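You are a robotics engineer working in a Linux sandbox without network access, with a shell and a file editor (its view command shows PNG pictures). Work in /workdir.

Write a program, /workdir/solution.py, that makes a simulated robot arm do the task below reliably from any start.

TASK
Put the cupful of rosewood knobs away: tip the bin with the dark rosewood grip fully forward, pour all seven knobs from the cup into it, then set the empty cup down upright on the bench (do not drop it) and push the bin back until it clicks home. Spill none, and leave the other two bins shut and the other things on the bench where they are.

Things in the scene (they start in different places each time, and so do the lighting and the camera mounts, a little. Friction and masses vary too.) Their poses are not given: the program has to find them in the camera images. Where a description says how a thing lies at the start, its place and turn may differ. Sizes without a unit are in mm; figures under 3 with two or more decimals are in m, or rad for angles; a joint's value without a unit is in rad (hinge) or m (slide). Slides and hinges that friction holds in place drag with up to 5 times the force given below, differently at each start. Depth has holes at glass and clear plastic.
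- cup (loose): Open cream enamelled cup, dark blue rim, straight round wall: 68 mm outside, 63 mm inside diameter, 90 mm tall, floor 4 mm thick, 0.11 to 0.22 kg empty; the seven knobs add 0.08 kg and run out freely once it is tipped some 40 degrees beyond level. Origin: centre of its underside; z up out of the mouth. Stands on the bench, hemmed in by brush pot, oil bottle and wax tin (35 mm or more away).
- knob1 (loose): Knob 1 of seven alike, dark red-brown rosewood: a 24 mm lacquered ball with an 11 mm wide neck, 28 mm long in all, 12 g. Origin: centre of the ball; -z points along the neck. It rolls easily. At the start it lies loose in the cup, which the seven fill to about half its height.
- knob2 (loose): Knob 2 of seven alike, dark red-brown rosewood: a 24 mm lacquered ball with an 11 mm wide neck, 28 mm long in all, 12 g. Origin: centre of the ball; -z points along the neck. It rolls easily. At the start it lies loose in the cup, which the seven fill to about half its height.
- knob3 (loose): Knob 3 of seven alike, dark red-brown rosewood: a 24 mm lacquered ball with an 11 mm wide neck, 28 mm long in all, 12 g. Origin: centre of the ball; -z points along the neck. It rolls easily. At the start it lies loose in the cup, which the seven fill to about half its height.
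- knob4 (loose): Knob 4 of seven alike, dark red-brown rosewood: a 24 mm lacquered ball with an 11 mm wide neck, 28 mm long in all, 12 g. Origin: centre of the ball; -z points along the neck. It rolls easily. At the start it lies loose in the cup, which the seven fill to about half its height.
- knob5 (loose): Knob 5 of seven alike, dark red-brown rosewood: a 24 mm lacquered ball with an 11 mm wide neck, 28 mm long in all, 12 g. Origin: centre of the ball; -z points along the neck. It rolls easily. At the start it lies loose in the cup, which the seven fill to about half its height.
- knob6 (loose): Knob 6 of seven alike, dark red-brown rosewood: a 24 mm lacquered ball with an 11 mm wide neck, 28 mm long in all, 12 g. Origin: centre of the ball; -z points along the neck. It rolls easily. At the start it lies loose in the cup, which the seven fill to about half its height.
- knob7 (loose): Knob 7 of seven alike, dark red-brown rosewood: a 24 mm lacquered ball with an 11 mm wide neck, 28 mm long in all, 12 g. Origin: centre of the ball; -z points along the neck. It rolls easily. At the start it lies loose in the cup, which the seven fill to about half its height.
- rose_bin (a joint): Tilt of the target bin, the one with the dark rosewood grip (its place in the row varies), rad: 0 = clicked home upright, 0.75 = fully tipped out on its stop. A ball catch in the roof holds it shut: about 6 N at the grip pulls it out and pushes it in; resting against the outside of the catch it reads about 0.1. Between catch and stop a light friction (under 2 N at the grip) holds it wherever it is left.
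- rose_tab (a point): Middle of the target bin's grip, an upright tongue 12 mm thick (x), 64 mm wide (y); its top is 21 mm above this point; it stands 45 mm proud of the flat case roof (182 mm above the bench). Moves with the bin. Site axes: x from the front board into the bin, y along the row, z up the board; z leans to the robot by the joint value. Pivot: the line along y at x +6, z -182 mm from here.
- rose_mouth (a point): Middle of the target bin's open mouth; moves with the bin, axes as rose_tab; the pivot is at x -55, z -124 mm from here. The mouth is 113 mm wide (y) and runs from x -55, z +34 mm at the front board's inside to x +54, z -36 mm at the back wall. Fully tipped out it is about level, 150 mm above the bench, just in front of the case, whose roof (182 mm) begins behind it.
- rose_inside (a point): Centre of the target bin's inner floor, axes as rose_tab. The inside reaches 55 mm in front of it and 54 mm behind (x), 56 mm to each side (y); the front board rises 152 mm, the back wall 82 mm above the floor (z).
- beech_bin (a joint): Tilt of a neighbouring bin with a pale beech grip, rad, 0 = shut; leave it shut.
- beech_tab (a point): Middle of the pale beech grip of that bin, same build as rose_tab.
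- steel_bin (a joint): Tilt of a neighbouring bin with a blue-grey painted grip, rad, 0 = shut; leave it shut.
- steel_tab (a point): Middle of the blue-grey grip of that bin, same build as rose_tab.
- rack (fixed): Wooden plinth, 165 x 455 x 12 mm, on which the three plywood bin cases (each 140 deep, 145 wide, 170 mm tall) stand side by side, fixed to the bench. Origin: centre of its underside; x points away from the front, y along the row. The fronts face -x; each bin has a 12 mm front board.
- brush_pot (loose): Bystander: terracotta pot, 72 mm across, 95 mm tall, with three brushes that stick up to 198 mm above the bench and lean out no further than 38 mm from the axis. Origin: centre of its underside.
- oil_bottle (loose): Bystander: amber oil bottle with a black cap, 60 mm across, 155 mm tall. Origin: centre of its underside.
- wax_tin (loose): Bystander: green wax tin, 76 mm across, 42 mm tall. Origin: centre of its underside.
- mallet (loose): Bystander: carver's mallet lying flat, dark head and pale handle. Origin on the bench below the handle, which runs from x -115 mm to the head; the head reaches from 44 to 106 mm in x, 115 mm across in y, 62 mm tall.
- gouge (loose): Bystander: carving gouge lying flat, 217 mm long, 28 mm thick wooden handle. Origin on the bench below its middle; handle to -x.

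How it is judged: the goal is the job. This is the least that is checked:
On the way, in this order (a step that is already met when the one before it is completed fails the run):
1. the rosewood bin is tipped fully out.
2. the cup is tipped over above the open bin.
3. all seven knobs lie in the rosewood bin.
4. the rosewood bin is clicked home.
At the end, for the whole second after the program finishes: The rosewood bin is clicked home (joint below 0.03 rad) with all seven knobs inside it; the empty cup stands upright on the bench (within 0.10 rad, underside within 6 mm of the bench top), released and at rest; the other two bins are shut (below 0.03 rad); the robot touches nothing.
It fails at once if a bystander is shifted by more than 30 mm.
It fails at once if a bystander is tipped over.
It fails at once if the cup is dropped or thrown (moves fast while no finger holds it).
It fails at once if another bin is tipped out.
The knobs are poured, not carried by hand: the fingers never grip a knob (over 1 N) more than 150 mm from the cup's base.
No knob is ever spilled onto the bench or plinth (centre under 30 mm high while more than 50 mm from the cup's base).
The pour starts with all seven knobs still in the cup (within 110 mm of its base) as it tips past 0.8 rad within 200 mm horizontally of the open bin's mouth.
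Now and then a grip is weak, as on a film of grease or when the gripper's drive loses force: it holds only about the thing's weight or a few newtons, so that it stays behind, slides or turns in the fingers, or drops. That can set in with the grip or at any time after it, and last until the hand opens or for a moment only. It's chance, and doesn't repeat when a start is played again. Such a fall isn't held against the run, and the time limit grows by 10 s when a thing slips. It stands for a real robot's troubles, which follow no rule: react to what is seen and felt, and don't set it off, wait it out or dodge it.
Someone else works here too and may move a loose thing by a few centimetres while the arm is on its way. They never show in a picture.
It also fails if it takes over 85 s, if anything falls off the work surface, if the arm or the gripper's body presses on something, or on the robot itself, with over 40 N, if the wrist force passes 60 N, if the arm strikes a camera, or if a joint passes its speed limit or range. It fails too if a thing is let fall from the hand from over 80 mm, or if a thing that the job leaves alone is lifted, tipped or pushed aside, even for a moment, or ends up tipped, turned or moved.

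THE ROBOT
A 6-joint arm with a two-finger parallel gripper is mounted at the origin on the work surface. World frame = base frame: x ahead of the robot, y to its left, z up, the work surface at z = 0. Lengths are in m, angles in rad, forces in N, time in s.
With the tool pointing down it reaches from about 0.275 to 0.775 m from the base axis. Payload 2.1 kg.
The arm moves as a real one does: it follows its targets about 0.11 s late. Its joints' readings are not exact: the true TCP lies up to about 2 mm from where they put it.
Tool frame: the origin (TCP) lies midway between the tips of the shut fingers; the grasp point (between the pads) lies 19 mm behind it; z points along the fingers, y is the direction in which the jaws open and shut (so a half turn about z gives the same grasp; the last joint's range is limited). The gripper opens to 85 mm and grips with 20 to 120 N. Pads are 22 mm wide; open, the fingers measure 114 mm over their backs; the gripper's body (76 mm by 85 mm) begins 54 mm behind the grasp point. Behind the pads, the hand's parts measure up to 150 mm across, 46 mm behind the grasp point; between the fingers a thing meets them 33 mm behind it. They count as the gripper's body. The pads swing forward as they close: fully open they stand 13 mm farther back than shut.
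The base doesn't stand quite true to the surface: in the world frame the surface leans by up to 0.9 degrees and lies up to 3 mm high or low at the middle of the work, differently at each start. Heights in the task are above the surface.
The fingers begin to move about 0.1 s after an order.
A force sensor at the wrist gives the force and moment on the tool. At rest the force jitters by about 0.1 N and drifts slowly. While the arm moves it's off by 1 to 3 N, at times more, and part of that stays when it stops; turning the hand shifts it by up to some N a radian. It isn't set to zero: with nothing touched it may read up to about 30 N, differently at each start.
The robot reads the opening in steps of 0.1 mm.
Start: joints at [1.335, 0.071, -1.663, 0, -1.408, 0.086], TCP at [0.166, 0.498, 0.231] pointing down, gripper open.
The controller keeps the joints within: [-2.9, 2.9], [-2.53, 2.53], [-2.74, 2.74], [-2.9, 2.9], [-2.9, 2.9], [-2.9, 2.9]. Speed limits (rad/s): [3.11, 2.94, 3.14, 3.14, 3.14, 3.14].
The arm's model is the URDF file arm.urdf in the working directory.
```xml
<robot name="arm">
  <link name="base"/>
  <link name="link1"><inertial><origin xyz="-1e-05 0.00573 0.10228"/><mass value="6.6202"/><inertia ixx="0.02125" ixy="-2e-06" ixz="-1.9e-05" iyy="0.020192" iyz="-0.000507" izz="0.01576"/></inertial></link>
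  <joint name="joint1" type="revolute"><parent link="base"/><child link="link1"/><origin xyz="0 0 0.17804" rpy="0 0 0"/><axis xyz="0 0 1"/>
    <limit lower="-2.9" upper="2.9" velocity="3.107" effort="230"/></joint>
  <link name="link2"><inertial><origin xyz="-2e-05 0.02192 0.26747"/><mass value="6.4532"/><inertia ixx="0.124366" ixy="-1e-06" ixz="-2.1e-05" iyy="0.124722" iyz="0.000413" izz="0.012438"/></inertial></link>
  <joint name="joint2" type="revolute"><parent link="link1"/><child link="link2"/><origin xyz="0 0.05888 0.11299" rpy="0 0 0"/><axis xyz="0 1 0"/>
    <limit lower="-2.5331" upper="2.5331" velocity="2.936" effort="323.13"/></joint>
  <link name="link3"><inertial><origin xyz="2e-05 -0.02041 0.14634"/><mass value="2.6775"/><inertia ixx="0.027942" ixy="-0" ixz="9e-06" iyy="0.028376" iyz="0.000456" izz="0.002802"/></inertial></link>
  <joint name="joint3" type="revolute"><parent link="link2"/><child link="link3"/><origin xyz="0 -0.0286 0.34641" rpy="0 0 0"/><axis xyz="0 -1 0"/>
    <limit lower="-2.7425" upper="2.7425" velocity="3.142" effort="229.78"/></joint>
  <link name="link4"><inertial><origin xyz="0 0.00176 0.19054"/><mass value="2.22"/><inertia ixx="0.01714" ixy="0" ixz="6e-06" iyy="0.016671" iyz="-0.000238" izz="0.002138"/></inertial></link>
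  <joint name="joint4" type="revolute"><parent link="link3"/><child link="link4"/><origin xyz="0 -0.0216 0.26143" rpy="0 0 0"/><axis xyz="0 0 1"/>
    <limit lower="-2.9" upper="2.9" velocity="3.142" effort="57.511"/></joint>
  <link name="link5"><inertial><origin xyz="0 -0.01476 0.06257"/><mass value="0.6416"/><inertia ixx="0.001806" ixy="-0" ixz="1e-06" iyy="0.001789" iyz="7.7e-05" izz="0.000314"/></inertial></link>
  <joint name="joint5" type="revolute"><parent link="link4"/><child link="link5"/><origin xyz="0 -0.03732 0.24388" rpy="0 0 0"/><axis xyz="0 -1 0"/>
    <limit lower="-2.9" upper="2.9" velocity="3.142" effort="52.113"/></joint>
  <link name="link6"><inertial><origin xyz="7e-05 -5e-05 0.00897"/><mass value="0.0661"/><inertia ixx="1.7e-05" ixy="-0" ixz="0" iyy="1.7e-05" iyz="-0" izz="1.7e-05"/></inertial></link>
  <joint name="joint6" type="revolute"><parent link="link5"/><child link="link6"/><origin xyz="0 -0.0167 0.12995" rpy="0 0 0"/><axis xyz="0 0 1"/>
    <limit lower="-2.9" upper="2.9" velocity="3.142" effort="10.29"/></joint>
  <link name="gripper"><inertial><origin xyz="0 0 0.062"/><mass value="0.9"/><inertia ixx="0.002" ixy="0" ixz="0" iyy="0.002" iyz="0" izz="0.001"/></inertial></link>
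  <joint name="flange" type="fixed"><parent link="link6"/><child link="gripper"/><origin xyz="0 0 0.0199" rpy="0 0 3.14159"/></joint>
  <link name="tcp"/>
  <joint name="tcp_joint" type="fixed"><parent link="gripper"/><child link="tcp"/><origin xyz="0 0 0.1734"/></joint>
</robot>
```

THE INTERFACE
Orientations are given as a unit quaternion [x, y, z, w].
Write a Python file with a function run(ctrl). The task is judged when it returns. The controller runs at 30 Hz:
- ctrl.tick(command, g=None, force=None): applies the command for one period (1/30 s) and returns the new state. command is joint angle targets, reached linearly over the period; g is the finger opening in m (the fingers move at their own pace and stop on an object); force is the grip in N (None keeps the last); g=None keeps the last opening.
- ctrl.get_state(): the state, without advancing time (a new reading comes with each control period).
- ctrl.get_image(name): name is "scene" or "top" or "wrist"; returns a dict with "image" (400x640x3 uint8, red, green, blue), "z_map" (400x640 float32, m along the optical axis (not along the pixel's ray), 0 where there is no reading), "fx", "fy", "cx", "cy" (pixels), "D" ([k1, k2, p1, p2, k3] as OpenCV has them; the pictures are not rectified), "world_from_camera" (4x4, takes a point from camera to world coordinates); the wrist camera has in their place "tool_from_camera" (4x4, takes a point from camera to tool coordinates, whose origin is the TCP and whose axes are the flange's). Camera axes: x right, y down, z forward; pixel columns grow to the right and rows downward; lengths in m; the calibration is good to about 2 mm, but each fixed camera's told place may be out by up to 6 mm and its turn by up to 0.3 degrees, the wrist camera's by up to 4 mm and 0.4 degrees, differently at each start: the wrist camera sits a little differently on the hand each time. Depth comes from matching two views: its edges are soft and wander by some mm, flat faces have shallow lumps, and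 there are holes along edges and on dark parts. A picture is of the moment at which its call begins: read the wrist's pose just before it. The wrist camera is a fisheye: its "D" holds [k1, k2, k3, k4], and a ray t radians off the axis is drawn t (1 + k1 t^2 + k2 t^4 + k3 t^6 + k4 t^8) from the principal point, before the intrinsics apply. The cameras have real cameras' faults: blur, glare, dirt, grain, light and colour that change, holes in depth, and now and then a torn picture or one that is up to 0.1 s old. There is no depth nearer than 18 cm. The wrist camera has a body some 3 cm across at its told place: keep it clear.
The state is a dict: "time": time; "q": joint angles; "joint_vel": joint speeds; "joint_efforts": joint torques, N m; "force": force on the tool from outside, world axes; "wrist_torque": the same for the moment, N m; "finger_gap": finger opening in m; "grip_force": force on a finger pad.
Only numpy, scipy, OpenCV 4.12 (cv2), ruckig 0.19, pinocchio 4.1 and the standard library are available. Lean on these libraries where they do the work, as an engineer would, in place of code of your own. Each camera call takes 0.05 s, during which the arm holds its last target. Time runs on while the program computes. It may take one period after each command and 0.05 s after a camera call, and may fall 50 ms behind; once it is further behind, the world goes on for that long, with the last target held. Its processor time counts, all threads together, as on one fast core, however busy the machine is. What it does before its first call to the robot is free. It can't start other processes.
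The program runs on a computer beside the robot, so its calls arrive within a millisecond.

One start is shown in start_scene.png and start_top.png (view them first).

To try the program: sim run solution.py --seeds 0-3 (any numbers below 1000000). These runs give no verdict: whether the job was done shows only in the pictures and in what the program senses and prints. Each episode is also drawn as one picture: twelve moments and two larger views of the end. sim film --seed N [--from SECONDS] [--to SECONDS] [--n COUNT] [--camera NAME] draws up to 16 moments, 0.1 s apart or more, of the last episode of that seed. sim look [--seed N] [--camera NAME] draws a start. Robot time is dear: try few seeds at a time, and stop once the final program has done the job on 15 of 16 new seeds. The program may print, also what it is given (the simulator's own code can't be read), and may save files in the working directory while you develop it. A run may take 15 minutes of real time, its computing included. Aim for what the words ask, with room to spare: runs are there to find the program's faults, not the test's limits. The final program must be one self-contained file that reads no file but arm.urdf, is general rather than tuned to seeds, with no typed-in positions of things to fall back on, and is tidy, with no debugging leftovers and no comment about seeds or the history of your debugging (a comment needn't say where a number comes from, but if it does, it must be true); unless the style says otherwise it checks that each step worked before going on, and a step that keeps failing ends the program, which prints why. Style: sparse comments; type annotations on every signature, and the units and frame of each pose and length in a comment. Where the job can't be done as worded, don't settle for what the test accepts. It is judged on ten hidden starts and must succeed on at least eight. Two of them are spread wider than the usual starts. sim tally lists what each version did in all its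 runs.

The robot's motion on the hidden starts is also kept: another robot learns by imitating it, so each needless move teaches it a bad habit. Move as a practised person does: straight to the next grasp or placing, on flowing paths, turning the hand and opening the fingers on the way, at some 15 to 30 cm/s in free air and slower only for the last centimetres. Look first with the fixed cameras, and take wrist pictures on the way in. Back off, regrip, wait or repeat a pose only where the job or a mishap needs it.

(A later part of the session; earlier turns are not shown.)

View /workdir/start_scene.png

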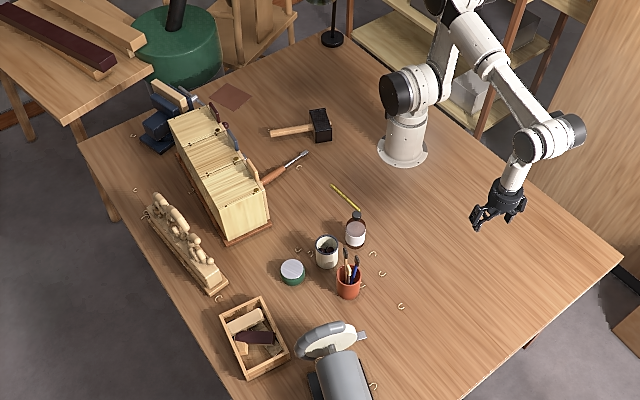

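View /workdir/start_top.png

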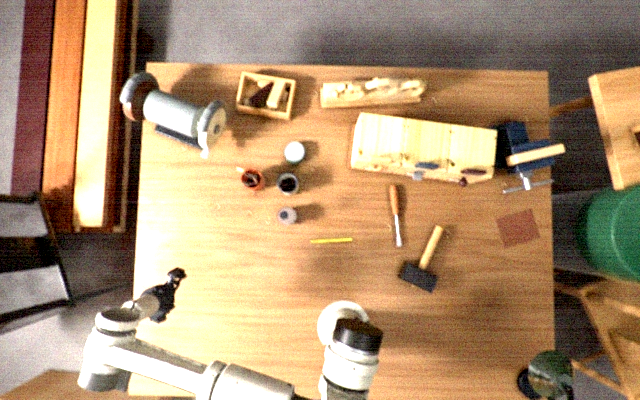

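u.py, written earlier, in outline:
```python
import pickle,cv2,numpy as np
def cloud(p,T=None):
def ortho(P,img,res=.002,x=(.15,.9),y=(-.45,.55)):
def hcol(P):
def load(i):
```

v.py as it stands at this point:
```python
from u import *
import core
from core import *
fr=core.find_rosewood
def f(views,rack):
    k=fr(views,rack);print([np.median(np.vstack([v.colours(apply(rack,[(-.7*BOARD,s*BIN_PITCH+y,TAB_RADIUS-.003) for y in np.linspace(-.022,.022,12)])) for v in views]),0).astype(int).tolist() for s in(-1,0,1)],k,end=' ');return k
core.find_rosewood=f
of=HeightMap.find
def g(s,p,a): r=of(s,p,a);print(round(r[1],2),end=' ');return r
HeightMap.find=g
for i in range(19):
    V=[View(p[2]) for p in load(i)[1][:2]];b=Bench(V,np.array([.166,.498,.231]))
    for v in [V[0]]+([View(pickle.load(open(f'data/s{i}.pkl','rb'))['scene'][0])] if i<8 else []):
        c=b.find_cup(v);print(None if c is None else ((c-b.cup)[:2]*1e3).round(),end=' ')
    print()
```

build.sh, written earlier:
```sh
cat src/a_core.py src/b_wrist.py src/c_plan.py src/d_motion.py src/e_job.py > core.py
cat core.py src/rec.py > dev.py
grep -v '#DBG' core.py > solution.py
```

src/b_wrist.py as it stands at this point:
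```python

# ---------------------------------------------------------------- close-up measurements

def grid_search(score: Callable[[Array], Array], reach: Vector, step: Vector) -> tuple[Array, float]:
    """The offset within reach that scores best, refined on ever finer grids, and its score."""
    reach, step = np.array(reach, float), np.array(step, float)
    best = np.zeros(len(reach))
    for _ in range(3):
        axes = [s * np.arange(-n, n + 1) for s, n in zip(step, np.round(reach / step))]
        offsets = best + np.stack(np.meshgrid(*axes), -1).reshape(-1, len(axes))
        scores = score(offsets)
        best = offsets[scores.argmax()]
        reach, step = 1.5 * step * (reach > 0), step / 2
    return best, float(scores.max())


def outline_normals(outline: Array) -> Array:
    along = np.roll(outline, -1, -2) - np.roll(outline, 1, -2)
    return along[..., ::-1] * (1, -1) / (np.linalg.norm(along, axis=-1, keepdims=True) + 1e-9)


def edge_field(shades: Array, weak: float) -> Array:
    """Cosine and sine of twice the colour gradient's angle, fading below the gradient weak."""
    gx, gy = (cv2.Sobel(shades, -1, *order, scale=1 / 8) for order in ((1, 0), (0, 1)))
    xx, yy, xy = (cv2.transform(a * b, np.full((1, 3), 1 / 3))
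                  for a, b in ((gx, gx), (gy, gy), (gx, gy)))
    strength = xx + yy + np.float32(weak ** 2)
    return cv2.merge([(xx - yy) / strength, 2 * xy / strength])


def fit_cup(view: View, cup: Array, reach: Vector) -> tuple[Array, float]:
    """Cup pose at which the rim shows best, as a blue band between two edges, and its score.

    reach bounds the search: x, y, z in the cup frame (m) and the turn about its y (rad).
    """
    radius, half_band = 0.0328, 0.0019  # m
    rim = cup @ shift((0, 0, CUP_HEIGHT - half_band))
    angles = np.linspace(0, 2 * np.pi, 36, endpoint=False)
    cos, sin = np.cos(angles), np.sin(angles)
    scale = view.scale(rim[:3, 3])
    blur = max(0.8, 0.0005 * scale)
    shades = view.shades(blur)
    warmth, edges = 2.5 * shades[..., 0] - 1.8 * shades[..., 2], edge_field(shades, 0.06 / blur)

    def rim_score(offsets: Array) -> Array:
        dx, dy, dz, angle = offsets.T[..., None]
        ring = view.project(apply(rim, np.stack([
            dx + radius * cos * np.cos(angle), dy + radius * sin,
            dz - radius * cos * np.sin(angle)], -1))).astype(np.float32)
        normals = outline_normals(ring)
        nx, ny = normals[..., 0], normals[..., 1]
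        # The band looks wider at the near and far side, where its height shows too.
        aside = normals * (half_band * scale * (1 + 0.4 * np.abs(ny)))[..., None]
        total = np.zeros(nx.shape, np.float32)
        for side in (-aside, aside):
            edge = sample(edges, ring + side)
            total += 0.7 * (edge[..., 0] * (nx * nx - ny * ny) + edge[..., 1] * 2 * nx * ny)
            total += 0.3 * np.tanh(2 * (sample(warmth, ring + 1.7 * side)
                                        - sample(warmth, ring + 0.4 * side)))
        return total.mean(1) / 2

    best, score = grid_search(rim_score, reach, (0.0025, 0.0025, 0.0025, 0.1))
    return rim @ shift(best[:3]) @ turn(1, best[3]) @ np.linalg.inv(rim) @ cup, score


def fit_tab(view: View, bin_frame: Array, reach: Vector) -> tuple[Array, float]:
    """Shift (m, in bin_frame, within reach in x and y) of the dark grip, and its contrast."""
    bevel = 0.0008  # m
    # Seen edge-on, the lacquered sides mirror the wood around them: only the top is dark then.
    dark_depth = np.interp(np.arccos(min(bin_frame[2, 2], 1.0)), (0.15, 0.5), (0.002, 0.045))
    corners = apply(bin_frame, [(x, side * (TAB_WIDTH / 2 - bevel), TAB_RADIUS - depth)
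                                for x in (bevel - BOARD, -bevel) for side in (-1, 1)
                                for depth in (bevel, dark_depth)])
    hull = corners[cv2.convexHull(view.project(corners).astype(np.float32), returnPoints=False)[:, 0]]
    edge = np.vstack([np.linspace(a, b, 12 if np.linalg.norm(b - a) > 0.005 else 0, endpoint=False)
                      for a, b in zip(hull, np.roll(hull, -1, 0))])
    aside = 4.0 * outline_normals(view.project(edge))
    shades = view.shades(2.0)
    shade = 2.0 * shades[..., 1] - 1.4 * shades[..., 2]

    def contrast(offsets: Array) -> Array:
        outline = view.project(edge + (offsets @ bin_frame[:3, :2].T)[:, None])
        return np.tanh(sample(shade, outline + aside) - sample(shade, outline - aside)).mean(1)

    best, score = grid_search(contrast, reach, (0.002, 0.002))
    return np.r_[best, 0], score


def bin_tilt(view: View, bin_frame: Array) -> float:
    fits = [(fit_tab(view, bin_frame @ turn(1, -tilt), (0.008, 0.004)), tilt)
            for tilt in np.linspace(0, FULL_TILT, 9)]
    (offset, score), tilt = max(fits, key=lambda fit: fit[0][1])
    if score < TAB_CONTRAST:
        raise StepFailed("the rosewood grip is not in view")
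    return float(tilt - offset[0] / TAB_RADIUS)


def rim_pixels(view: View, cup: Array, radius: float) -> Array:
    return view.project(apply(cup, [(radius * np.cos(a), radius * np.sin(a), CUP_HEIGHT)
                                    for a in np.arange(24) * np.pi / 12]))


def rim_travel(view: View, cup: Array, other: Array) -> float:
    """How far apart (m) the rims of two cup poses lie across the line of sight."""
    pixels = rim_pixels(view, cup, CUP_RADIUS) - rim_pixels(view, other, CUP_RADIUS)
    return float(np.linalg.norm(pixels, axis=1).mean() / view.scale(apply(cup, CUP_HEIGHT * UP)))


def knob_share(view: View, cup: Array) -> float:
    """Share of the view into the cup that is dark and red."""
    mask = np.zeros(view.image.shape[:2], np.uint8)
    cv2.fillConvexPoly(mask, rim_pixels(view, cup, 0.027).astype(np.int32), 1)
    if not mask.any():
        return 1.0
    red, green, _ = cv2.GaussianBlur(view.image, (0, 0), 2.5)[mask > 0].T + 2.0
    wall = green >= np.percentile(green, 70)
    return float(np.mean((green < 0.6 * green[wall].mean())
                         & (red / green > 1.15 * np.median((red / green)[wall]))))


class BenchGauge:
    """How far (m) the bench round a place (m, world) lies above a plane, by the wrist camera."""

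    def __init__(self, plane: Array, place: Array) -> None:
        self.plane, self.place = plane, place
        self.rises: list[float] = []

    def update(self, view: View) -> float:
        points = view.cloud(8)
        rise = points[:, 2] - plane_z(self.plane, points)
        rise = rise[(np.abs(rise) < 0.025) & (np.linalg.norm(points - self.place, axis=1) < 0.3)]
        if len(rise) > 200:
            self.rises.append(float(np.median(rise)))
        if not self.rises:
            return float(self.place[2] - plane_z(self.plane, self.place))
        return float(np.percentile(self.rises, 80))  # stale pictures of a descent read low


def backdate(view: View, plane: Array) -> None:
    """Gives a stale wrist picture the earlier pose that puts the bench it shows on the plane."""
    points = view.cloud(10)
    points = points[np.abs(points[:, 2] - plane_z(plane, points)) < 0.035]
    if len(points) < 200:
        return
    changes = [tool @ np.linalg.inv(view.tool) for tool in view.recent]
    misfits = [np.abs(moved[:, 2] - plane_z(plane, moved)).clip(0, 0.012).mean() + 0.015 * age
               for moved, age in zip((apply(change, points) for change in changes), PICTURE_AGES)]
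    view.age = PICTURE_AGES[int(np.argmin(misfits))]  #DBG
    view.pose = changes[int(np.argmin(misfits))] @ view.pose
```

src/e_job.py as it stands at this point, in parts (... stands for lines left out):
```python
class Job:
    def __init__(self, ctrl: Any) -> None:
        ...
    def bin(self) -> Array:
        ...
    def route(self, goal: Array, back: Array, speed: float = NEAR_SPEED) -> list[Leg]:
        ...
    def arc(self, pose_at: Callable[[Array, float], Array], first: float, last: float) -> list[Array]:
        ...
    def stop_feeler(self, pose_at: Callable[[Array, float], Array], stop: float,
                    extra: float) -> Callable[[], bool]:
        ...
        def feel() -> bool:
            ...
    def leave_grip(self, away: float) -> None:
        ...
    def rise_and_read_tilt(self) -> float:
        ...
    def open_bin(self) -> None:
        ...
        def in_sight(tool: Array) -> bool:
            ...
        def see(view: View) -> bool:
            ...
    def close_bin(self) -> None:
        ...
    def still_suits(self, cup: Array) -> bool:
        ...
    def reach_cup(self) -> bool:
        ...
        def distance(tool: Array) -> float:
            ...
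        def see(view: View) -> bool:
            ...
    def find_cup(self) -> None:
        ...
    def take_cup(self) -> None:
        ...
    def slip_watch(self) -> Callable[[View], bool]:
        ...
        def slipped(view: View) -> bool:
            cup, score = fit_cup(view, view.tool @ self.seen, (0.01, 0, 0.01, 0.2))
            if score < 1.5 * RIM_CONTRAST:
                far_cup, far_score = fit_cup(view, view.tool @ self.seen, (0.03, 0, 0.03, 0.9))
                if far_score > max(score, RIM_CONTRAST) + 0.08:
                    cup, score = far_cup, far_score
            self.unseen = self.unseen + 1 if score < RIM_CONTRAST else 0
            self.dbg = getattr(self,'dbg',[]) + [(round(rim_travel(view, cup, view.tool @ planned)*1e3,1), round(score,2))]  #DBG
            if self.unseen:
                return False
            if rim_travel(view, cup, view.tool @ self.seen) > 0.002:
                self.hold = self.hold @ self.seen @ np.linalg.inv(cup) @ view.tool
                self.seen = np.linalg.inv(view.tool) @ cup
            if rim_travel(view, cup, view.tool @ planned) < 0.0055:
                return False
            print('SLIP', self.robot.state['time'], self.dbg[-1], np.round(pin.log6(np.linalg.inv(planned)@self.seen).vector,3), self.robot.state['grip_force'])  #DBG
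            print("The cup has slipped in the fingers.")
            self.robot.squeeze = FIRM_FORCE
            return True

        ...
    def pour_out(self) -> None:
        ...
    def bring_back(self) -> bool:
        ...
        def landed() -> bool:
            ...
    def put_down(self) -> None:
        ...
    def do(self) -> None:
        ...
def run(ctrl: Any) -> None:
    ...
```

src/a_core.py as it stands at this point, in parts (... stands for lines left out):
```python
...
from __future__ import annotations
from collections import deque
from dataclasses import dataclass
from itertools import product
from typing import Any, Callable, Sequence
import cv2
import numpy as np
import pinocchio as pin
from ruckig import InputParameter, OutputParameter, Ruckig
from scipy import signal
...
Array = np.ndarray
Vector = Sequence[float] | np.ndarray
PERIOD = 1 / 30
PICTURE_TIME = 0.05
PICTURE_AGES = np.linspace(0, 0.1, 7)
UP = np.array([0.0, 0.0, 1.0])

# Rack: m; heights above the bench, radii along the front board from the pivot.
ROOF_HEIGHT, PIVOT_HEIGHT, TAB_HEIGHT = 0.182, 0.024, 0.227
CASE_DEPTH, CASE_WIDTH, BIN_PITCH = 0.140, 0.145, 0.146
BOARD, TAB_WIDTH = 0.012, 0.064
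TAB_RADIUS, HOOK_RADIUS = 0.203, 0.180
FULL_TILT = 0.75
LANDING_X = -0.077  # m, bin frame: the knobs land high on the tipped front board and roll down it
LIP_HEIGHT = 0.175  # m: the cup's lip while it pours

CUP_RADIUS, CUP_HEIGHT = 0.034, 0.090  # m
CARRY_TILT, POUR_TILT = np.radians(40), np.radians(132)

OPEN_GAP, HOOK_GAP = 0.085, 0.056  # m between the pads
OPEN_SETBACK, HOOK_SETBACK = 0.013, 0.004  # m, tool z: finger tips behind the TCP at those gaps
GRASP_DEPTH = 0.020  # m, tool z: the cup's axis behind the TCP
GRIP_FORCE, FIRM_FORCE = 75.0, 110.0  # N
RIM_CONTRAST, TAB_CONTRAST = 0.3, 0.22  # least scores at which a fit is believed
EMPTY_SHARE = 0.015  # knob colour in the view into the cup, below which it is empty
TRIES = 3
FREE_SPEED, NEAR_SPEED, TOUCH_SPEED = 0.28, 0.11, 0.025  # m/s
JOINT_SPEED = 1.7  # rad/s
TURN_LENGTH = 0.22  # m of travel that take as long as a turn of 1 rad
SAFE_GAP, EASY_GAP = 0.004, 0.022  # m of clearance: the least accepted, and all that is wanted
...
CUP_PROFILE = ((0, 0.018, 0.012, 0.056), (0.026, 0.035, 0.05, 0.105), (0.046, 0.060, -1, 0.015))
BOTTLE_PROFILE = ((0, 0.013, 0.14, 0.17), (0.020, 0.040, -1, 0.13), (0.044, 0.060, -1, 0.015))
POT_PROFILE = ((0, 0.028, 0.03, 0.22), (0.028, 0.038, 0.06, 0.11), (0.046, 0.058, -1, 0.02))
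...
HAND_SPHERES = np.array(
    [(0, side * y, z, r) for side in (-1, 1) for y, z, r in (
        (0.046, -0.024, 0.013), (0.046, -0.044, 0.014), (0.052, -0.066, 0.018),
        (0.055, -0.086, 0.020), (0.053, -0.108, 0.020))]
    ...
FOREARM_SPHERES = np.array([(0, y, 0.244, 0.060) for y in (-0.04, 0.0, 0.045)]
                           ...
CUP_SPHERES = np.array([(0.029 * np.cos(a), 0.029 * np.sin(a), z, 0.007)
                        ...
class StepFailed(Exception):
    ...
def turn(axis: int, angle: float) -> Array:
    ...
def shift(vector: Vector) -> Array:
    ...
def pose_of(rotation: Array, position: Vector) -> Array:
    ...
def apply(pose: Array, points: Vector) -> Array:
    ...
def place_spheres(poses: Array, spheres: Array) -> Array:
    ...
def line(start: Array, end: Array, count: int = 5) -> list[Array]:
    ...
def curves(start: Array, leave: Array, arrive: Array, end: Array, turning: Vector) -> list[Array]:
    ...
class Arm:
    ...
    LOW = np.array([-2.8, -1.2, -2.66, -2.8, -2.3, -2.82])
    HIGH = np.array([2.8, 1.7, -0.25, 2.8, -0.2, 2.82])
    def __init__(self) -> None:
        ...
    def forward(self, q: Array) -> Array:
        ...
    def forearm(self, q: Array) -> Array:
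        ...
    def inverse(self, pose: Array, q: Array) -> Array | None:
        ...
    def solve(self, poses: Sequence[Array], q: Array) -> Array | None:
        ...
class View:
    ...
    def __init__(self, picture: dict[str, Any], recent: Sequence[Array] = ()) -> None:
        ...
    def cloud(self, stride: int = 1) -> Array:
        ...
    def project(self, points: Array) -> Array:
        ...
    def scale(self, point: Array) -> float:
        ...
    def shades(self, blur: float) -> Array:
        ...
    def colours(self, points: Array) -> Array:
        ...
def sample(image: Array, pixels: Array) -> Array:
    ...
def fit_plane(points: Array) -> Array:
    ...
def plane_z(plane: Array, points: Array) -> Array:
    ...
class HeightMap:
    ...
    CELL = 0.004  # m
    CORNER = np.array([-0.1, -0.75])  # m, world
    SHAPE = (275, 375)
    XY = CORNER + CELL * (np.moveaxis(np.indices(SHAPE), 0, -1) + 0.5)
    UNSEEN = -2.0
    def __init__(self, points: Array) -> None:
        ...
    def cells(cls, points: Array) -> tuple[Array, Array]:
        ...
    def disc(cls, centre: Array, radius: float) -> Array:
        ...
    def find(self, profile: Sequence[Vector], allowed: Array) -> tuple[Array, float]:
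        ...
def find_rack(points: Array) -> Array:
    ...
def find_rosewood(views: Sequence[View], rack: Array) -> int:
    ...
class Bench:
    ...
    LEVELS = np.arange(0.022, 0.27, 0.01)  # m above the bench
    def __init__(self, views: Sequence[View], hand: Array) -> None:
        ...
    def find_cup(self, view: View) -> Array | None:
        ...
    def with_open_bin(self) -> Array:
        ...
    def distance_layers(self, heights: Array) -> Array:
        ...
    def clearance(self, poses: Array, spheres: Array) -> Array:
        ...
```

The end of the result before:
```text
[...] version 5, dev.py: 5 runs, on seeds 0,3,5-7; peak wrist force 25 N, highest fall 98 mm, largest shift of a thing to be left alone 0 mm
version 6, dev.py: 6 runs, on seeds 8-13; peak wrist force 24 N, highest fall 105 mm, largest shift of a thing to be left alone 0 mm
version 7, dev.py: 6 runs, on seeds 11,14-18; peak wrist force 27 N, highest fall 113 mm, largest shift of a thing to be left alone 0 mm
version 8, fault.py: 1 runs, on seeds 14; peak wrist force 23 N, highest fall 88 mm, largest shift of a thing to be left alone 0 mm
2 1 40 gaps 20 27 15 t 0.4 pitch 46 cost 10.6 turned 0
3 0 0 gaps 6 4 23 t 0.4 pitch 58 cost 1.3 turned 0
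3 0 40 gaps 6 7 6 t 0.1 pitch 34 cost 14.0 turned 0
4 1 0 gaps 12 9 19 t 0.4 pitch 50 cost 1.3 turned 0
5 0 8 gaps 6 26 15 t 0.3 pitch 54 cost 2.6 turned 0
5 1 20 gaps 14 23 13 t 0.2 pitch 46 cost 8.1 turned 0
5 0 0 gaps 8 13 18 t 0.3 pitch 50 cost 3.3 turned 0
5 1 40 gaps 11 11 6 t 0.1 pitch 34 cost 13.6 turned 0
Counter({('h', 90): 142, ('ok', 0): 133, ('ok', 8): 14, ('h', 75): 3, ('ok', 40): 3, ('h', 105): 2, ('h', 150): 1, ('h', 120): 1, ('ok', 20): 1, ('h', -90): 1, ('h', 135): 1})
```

```bash
cd /workdir; sim run solution.py --seeds 200-203 | tee f1.txt | grep -v -E "printed|drawn"; sim tally | tail -1; sim film --seed 200 --from 12 --to 16.5 --n 16 --camera wrist | tee o.txt; cp $(grep -o '/workdir.*png' o.txt) pics/a.png
```

View /workdir/pics/a.png

```text
seed 200: ran (29.23 s, 0.27 s of it while the program computed)
  peaks (forces smoothed over 0.04 s; joint_speed as a share of its limit): {'wrist_N': 24.34, 'joint_speed': 0.52}
    Done: the cup is empty and standing, and the bin is shut.
seed 201: ran (30.12 s, 0.68 s of it while the program computed)
  peaks (forces smoothed over 0.04 s; joint_speed as a share of its limit): {'wrist_N': 22.79, 'joint_speed': 0.62}
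    Done: the cup is empty and standing, and the bin is shut.
seed 202: ran (24.57 s, 0.62 s of it while the program computed)
  peaks (forces smoothed over 0.04 s; joint_speed as a share of its limit): {'wrist_N': 26.45, 'joint_speed': 0.6}
    Done: the cup is empty and standing, and the bin is shut.
seed 203: ran (36.85 s, 1.05 s of it while the program computed)
  peaks (forces smoothed over 0.04 s; joint_speed as a share of its limit): {'wrist_N': 25.77, 'joint_speed': 0.49}
    The cup has slipped in the fingers.
    The cup has slipped in the fingers.
    Looking for the cup again.
    Done: the cup is empty and standing, and the bin is shut.
4 run
version 15, solution.py as it stands: 4 runs, on seeds 200-203; peak wrist force 26 N, highest fall 53 mm, largest shift of a thing to be left alone 13 mm
picture: /workdir/pics/part_17_200.png
```

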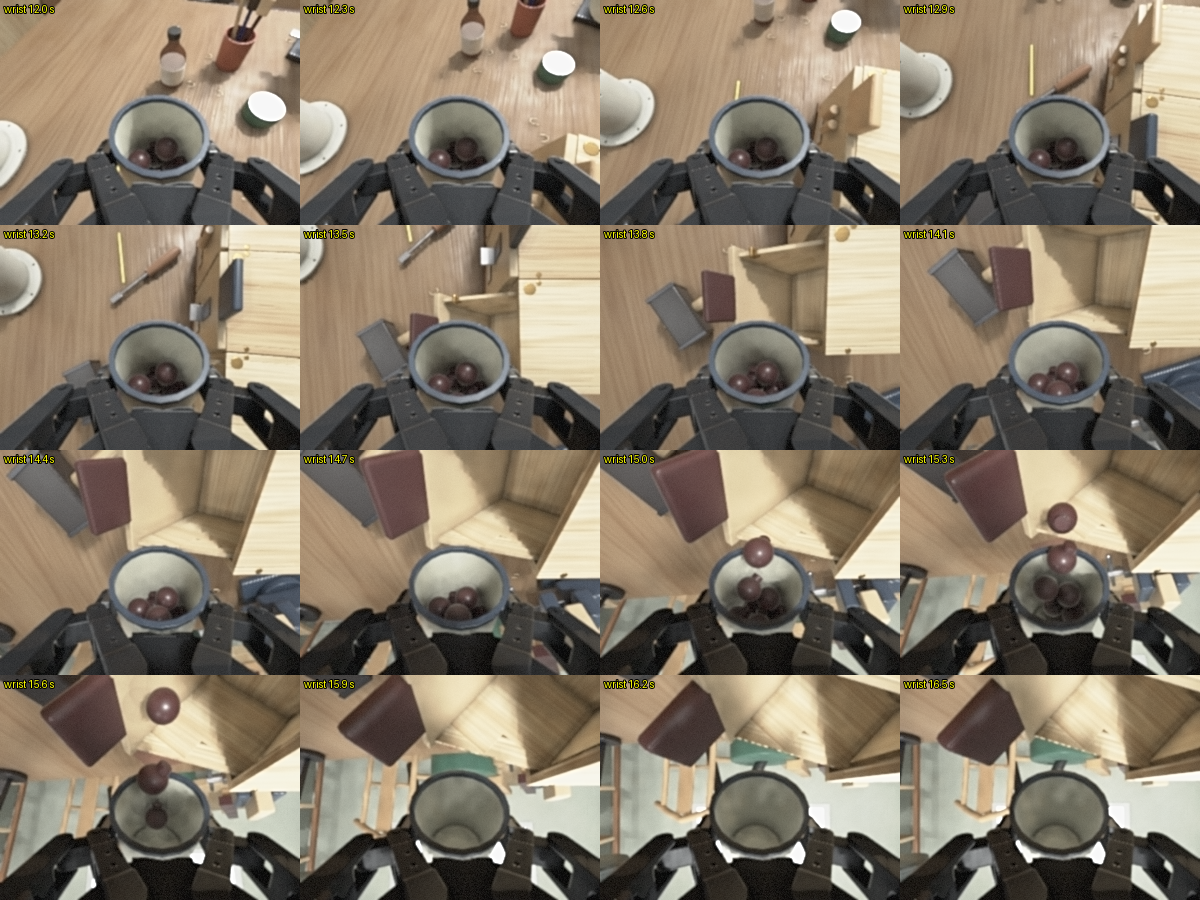

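```bash
cd /workdir; f(){ cp $(sim film --seed 203 --from $1 --to $2 --n 16 --camera $3 | grep -o '/workdir.*png') pics/$4.png; }; f 7.5 15 wrist a; f 15 22.5 wrist b
```

View /workdir/pics/a.png

View /workdir/pics/b.png

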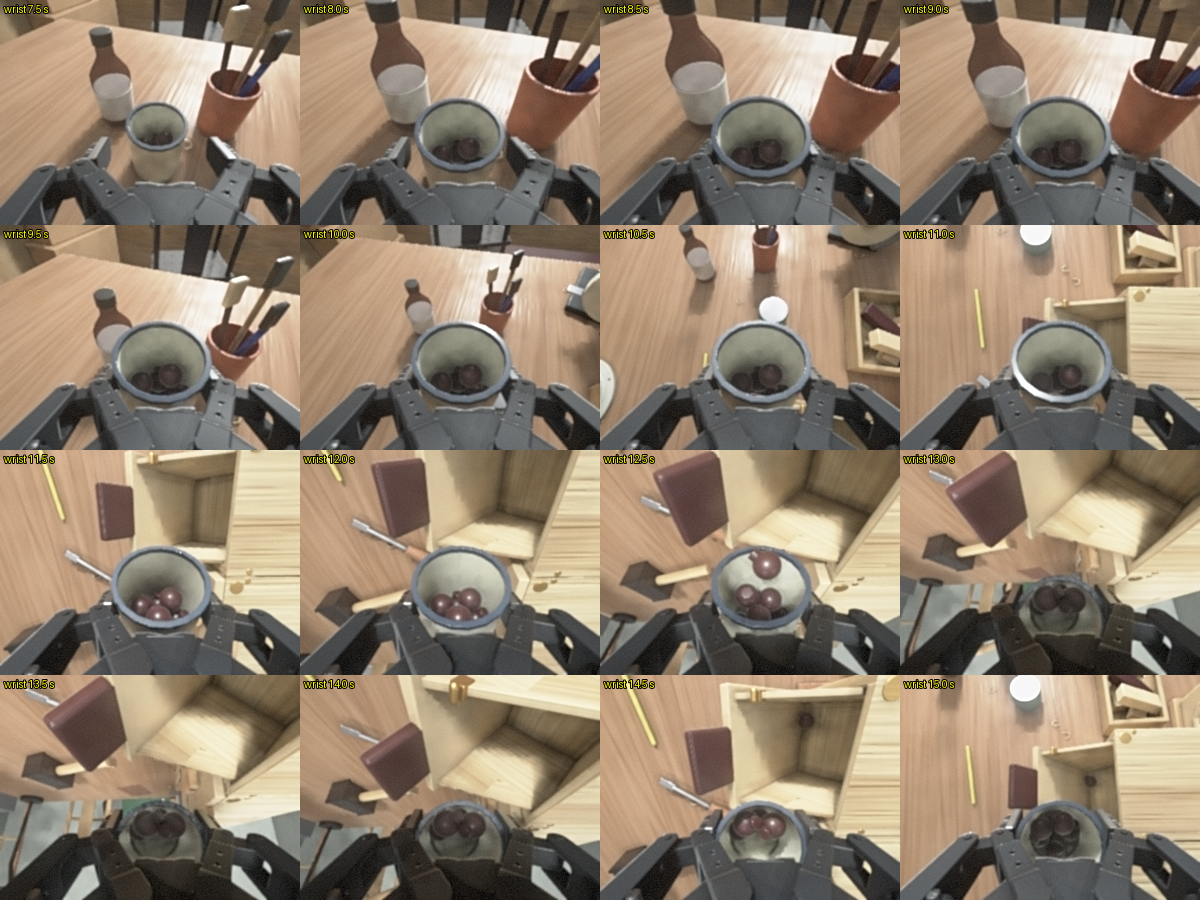

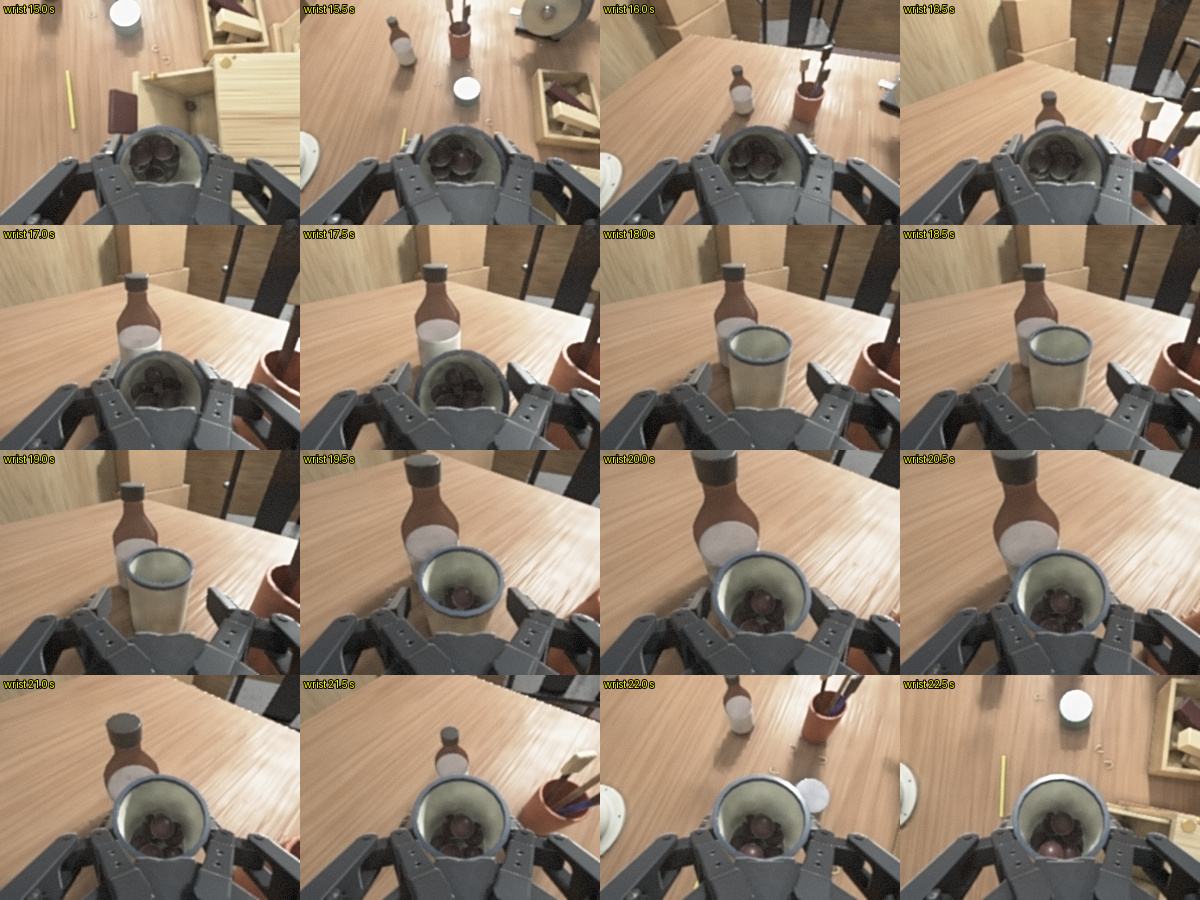

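```bash
cd /workdir; for t in 9 11.5 12.6 12.8 13 13.5 14 14.5 15 15.5 16 16.5; do cp $(sim film --seed 203 --from $t --to $(python3 -c "print($t+.1)") --n 2 --camera wrist | grep -o '/workdir.*png') data/slip_$t.png; done
python3 - <<'E'
s=open('src/b_wrist.py').read()
a=s.index("def fit_cup");b=s.index("    radius, half_band")
s=s[:a]+'''def hand_mask(view: View) -> Array:
    """1 at the pixels where the knuckles, closed on the cup, hide what lies between them."""
    half = [(0.02, y, z) for y, z in ((0.013, -0.084), (0.033, -0.05), (0.07, -0.05), (0.07, -0.12))]
    outline = apply(view.tool, np.vstack([half, np.multiply(half, (1, -1, 1))[::-1]]))  # m, world
    return cv2.fillPoly(np.zeros(view.depth.shape, np.float32),
                        [view.project(outline).astype(np.int32)], 1.0)


def fit_cup(view: View, cup: Array, reach: Vector, pivot: Array | None = None) -> tuple[Array, float]:
    """Cup pose at which the rim shows best, as a blue band between two edges, and its score.

    reach bounds the search: x, y, z in the cup frame (m) and the turn about its y (rad).
    A held cup turns about pivot (m, cup frame), and does so more readily than it slides.
    """
'''+s[b:]
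s=s.replace("    rim = cup @ shift((0, 0, CUP_HEIGHT - half_band))\n","""    centre = (CUP_HEIGHT - half_band) * UP  # m, cup frame
    hinge = cup @ shift(centre if pivot is None else pivot)
""")
s=s.replace("    cos, sin = np.cos(angles), np.sin(angles)\n    scale = view.scale(rim[:3, 3])\n","""    x, y, z = apply(np.linalg.inv(hinge) @ cup,
                    centre + radius * np.c_[np.cos(angles), np.sin(angles), 0 * angles]).T
    scale = view.scale(apply(cup, centre))
""")
s=s.replace('''        ring = view.project(apply(rim, np.stack([
            dx + radius * cos * np.cos(angle), dy + radius * sin,
            dz - radius * cos * np.sin(angle)], -1))).astype(np.float32)
''','''        cos, sin = np.cos(angle), np.sin(angle)
        points = apply(hinge, np.stack([dx + x * cos + z * sin, dy + y, dz + z * cos - x * sin], -1))
        ring = view.project(points).astype(np.float32)
''')
s=s.replace("        return total.mean(1) / 2\n","""        if pivot is None:
            return total.mean(1) / 2
        behind = (points - view.tool[:3, 3]) @ view.tool[:3, 0] < 0.012
        total[behind & (sample(hand_mask(view), ring) > 0.5)] = 1.6 * RIM_CONTRAST
        return total.mean(1) / 2 - 0.1 * np.tanh(np.linalg.norm(offsets[:, :3], axis=1) / 0.012)
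""")
s=s.replace("return rim @ shift(best[:3]) @ turn(1, best[3]) @ np.linalg.inv(rim) @ cup","return hinge @ shift(best[:3]) @ turn(1, best[3]) @ np.linalg.inv(hinge) @ cup").replace("0.0025, 0.1))","0.0025, 0.07))")
open('src/b_wrist.py','w').write(s)
s=open('src/e_job.py').read()
a=s.index("            cup, score = fit_cup(view, view.tool @ self.seen, (0.01");b=s.index("            self.unseen = self.unseen")
s=s[:a]+"            cup, score = fit_held_cup(view, view.tool @ self.seen, self.hold)\n"+s[b:]
open('src/e_job.py','w').write(s)
s=open('src/b_wrist.py').read()
s=s.replace("def fit_tab",'''def fit_held_cup(view: View, cup: Array, hold: Array) -> tuple[Array, float]:
    """Pose and score of a cup that may have turned or slid; hold: the tool in the cup frame."""
    pads = apply(hold, -GRASP_DEPTH * UP)
    turned = fit_cup(view, cup, (0.0075, 0, 0.0075, 0.8), pads)
    if turned[1] > 2 * RIM_CONTRAST:
        return turned
    slid = fit_cup(view, cup, (0.015, 0, 0.035, 0.2), pads)
    return slid if slid[1] > turned[1] + 0.05 else turned


def fit_tab''')
open('src/b_wrist.py','w').write(s)
E
sed -i 's/LANDING_X = -0.077/LANDING_X = -0.073/' src/a_core.py; sh build.sh
cat > v.py <<'E'
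from u import *
from core import *
import time
np.set_printoptions(precision=1)
p=load(10)[1][5][2];hold=hold_pose(np.radians(66));ref=None;o=[]
for t in (9,11.5,12.6,12.8,13,13.5,14,14.5,15,15.5,16,16.5):
    im=cv2.imread(f'data/slip_{t}.png')[:,:600];k=419/352
    im=cv2.warpAffine(im,np.array([[k,0,319.5-299.5*k],[0,k,199.5-224.5*k]]),(640,400));v=View(dict(p,image=im[...,::-1].copy()),[np.eye(4)])
    if ref is None: ref,s=fit_cup(v,np.linalg.inv(hold),(.012,.007,.01,0));print((hold@ref)[:3,3]*1e3,s)
    t0=time.process_time();c,s=fit_held_cup(v,ref,hold);D=np.linalg.inv(ref)@c;pv=apply(hold,-GRASP_DEPTH*UP)
    print(t,np.degrees(np.arctan2(D[0,2],D[2,2])).round(),(apply(D,pv)-pv)*1e3,round(s,2),round(time.process_time()-t0,3))
    im=((im/255)**.6*255).astype(np.uint8);im[hand_mask(v)>0,2]+=40
    for x in rim_pixels(v,c,.033): cv2.circle(im,tuple(x.astype(int)),2,(0,255,0),-1)
    o.append(im[120:,120:520])
cv2.imwrite('pics/a.png',np.vstack([np.hstack(o[i:i+4]) for i in(0,4,8)]))
for i,pt in((0,58),(1,58),(2,58),(3,50),(5,42),(6,58),(8,50),(12,50),(17,50),(18,58),(14,58),(10,58)):
    b,V=views(i);hold=hold_pose(np.radians(pt));ref=None;R=[]
    for st,v in V:
        if .06<st['finger_gap']<.07 and st['time']>8:
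            if ref is None: ref=np.linalg.inv(v.tool)@fit_cup(v,v.tool@np.linalg.inv(hold),(.012,.007,.01,0))[0]
            c,s=fit_held_cup(v,v.tool@ref,hold);R.append((rim_travel(v,c,v.tool@ref)*1e3,np.degrees((np.linalg.inv(v.tool@ref)@c)[0,2]),s))
    R=np.array(R);print(i,'travel %.1f ang %.0f score %.2f'%(R[:,0].max(),abs(R[:,1]).max(),R[:,2].min()),R[7:,2].max() if i==10 else R[:4].tolist() if i==14 else '')
E
OPENBLAS_NUM_THREADS=1 python3 v.py
```

View /workdir/pics/a.png

```text
[-1.9 -0.  -6.9] 0.5233910083770752
9 -5.0 [ 5.  -0.  -1.3] 0.59 0.027
11.5 -6.0 [ 5.  -0.  -1.2] 0.65 0.011
12.6 -8.0 [ 6.3  0.  -1.3] 0.57 0.027
12.8 -53.0 [-0.6  0.  -2.5] 0.28 0.028
13 -53.0 [-1.9  0.  -1.2] 0.27 0.028
13.5 -53.0 [-0.6  0.  -1.9] 0.28 0.027
14 -53.0 [-3.1  0.  -0.6] 0.28 0.028
14.5 -53.0 [-1.9  0.  -2.5] 0.31 0.027
15 -51.0 [-0.6 -0.  -5.6] 0.29 0.027
15.5 -51.0 [ 0.6 -0.  -6.9] 0.29 0.028
16 -53.0 [-1.2  0.  -3.7] 0.29 0.027
16.5 -50.0 [-0.6 -0.  -6.2] 0.29 0.027
0 travel 1.1 ang 3 score 0.50 
1 travel 3.4 ang 10 score 0.62 
2 travel 3.3 ang 8 score 0.65 
3 travel 3.9 ang 15 score 0.54 
5 travel 2.6 ang 9 score 0.50 
6 travel 3.4 ang 8 score 0.59 
8 travel 3.2 ang 10 score 0.58 
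12 travel 1.9 ang 8 score 0.60 
17 travel 2.9 ang 12 score 0.50 
18 travel 1.9 ang 5 score 0.60 
14 travel 21.6 ang 6 score 0.39 [[0.21335410115208636, 1.002624964001214, 0.805929696164876], [6.2103523772791345, 6.005008436610046, 0.6046820637707008], [21.633806715217872, 2.004942881943394, 0.3923168331435552], [0.277700622604869, 1.0026249640012141, 0.605652161243085]]
10 travel 27.9 ang 46 score 0.17 0.2316285656416416
```

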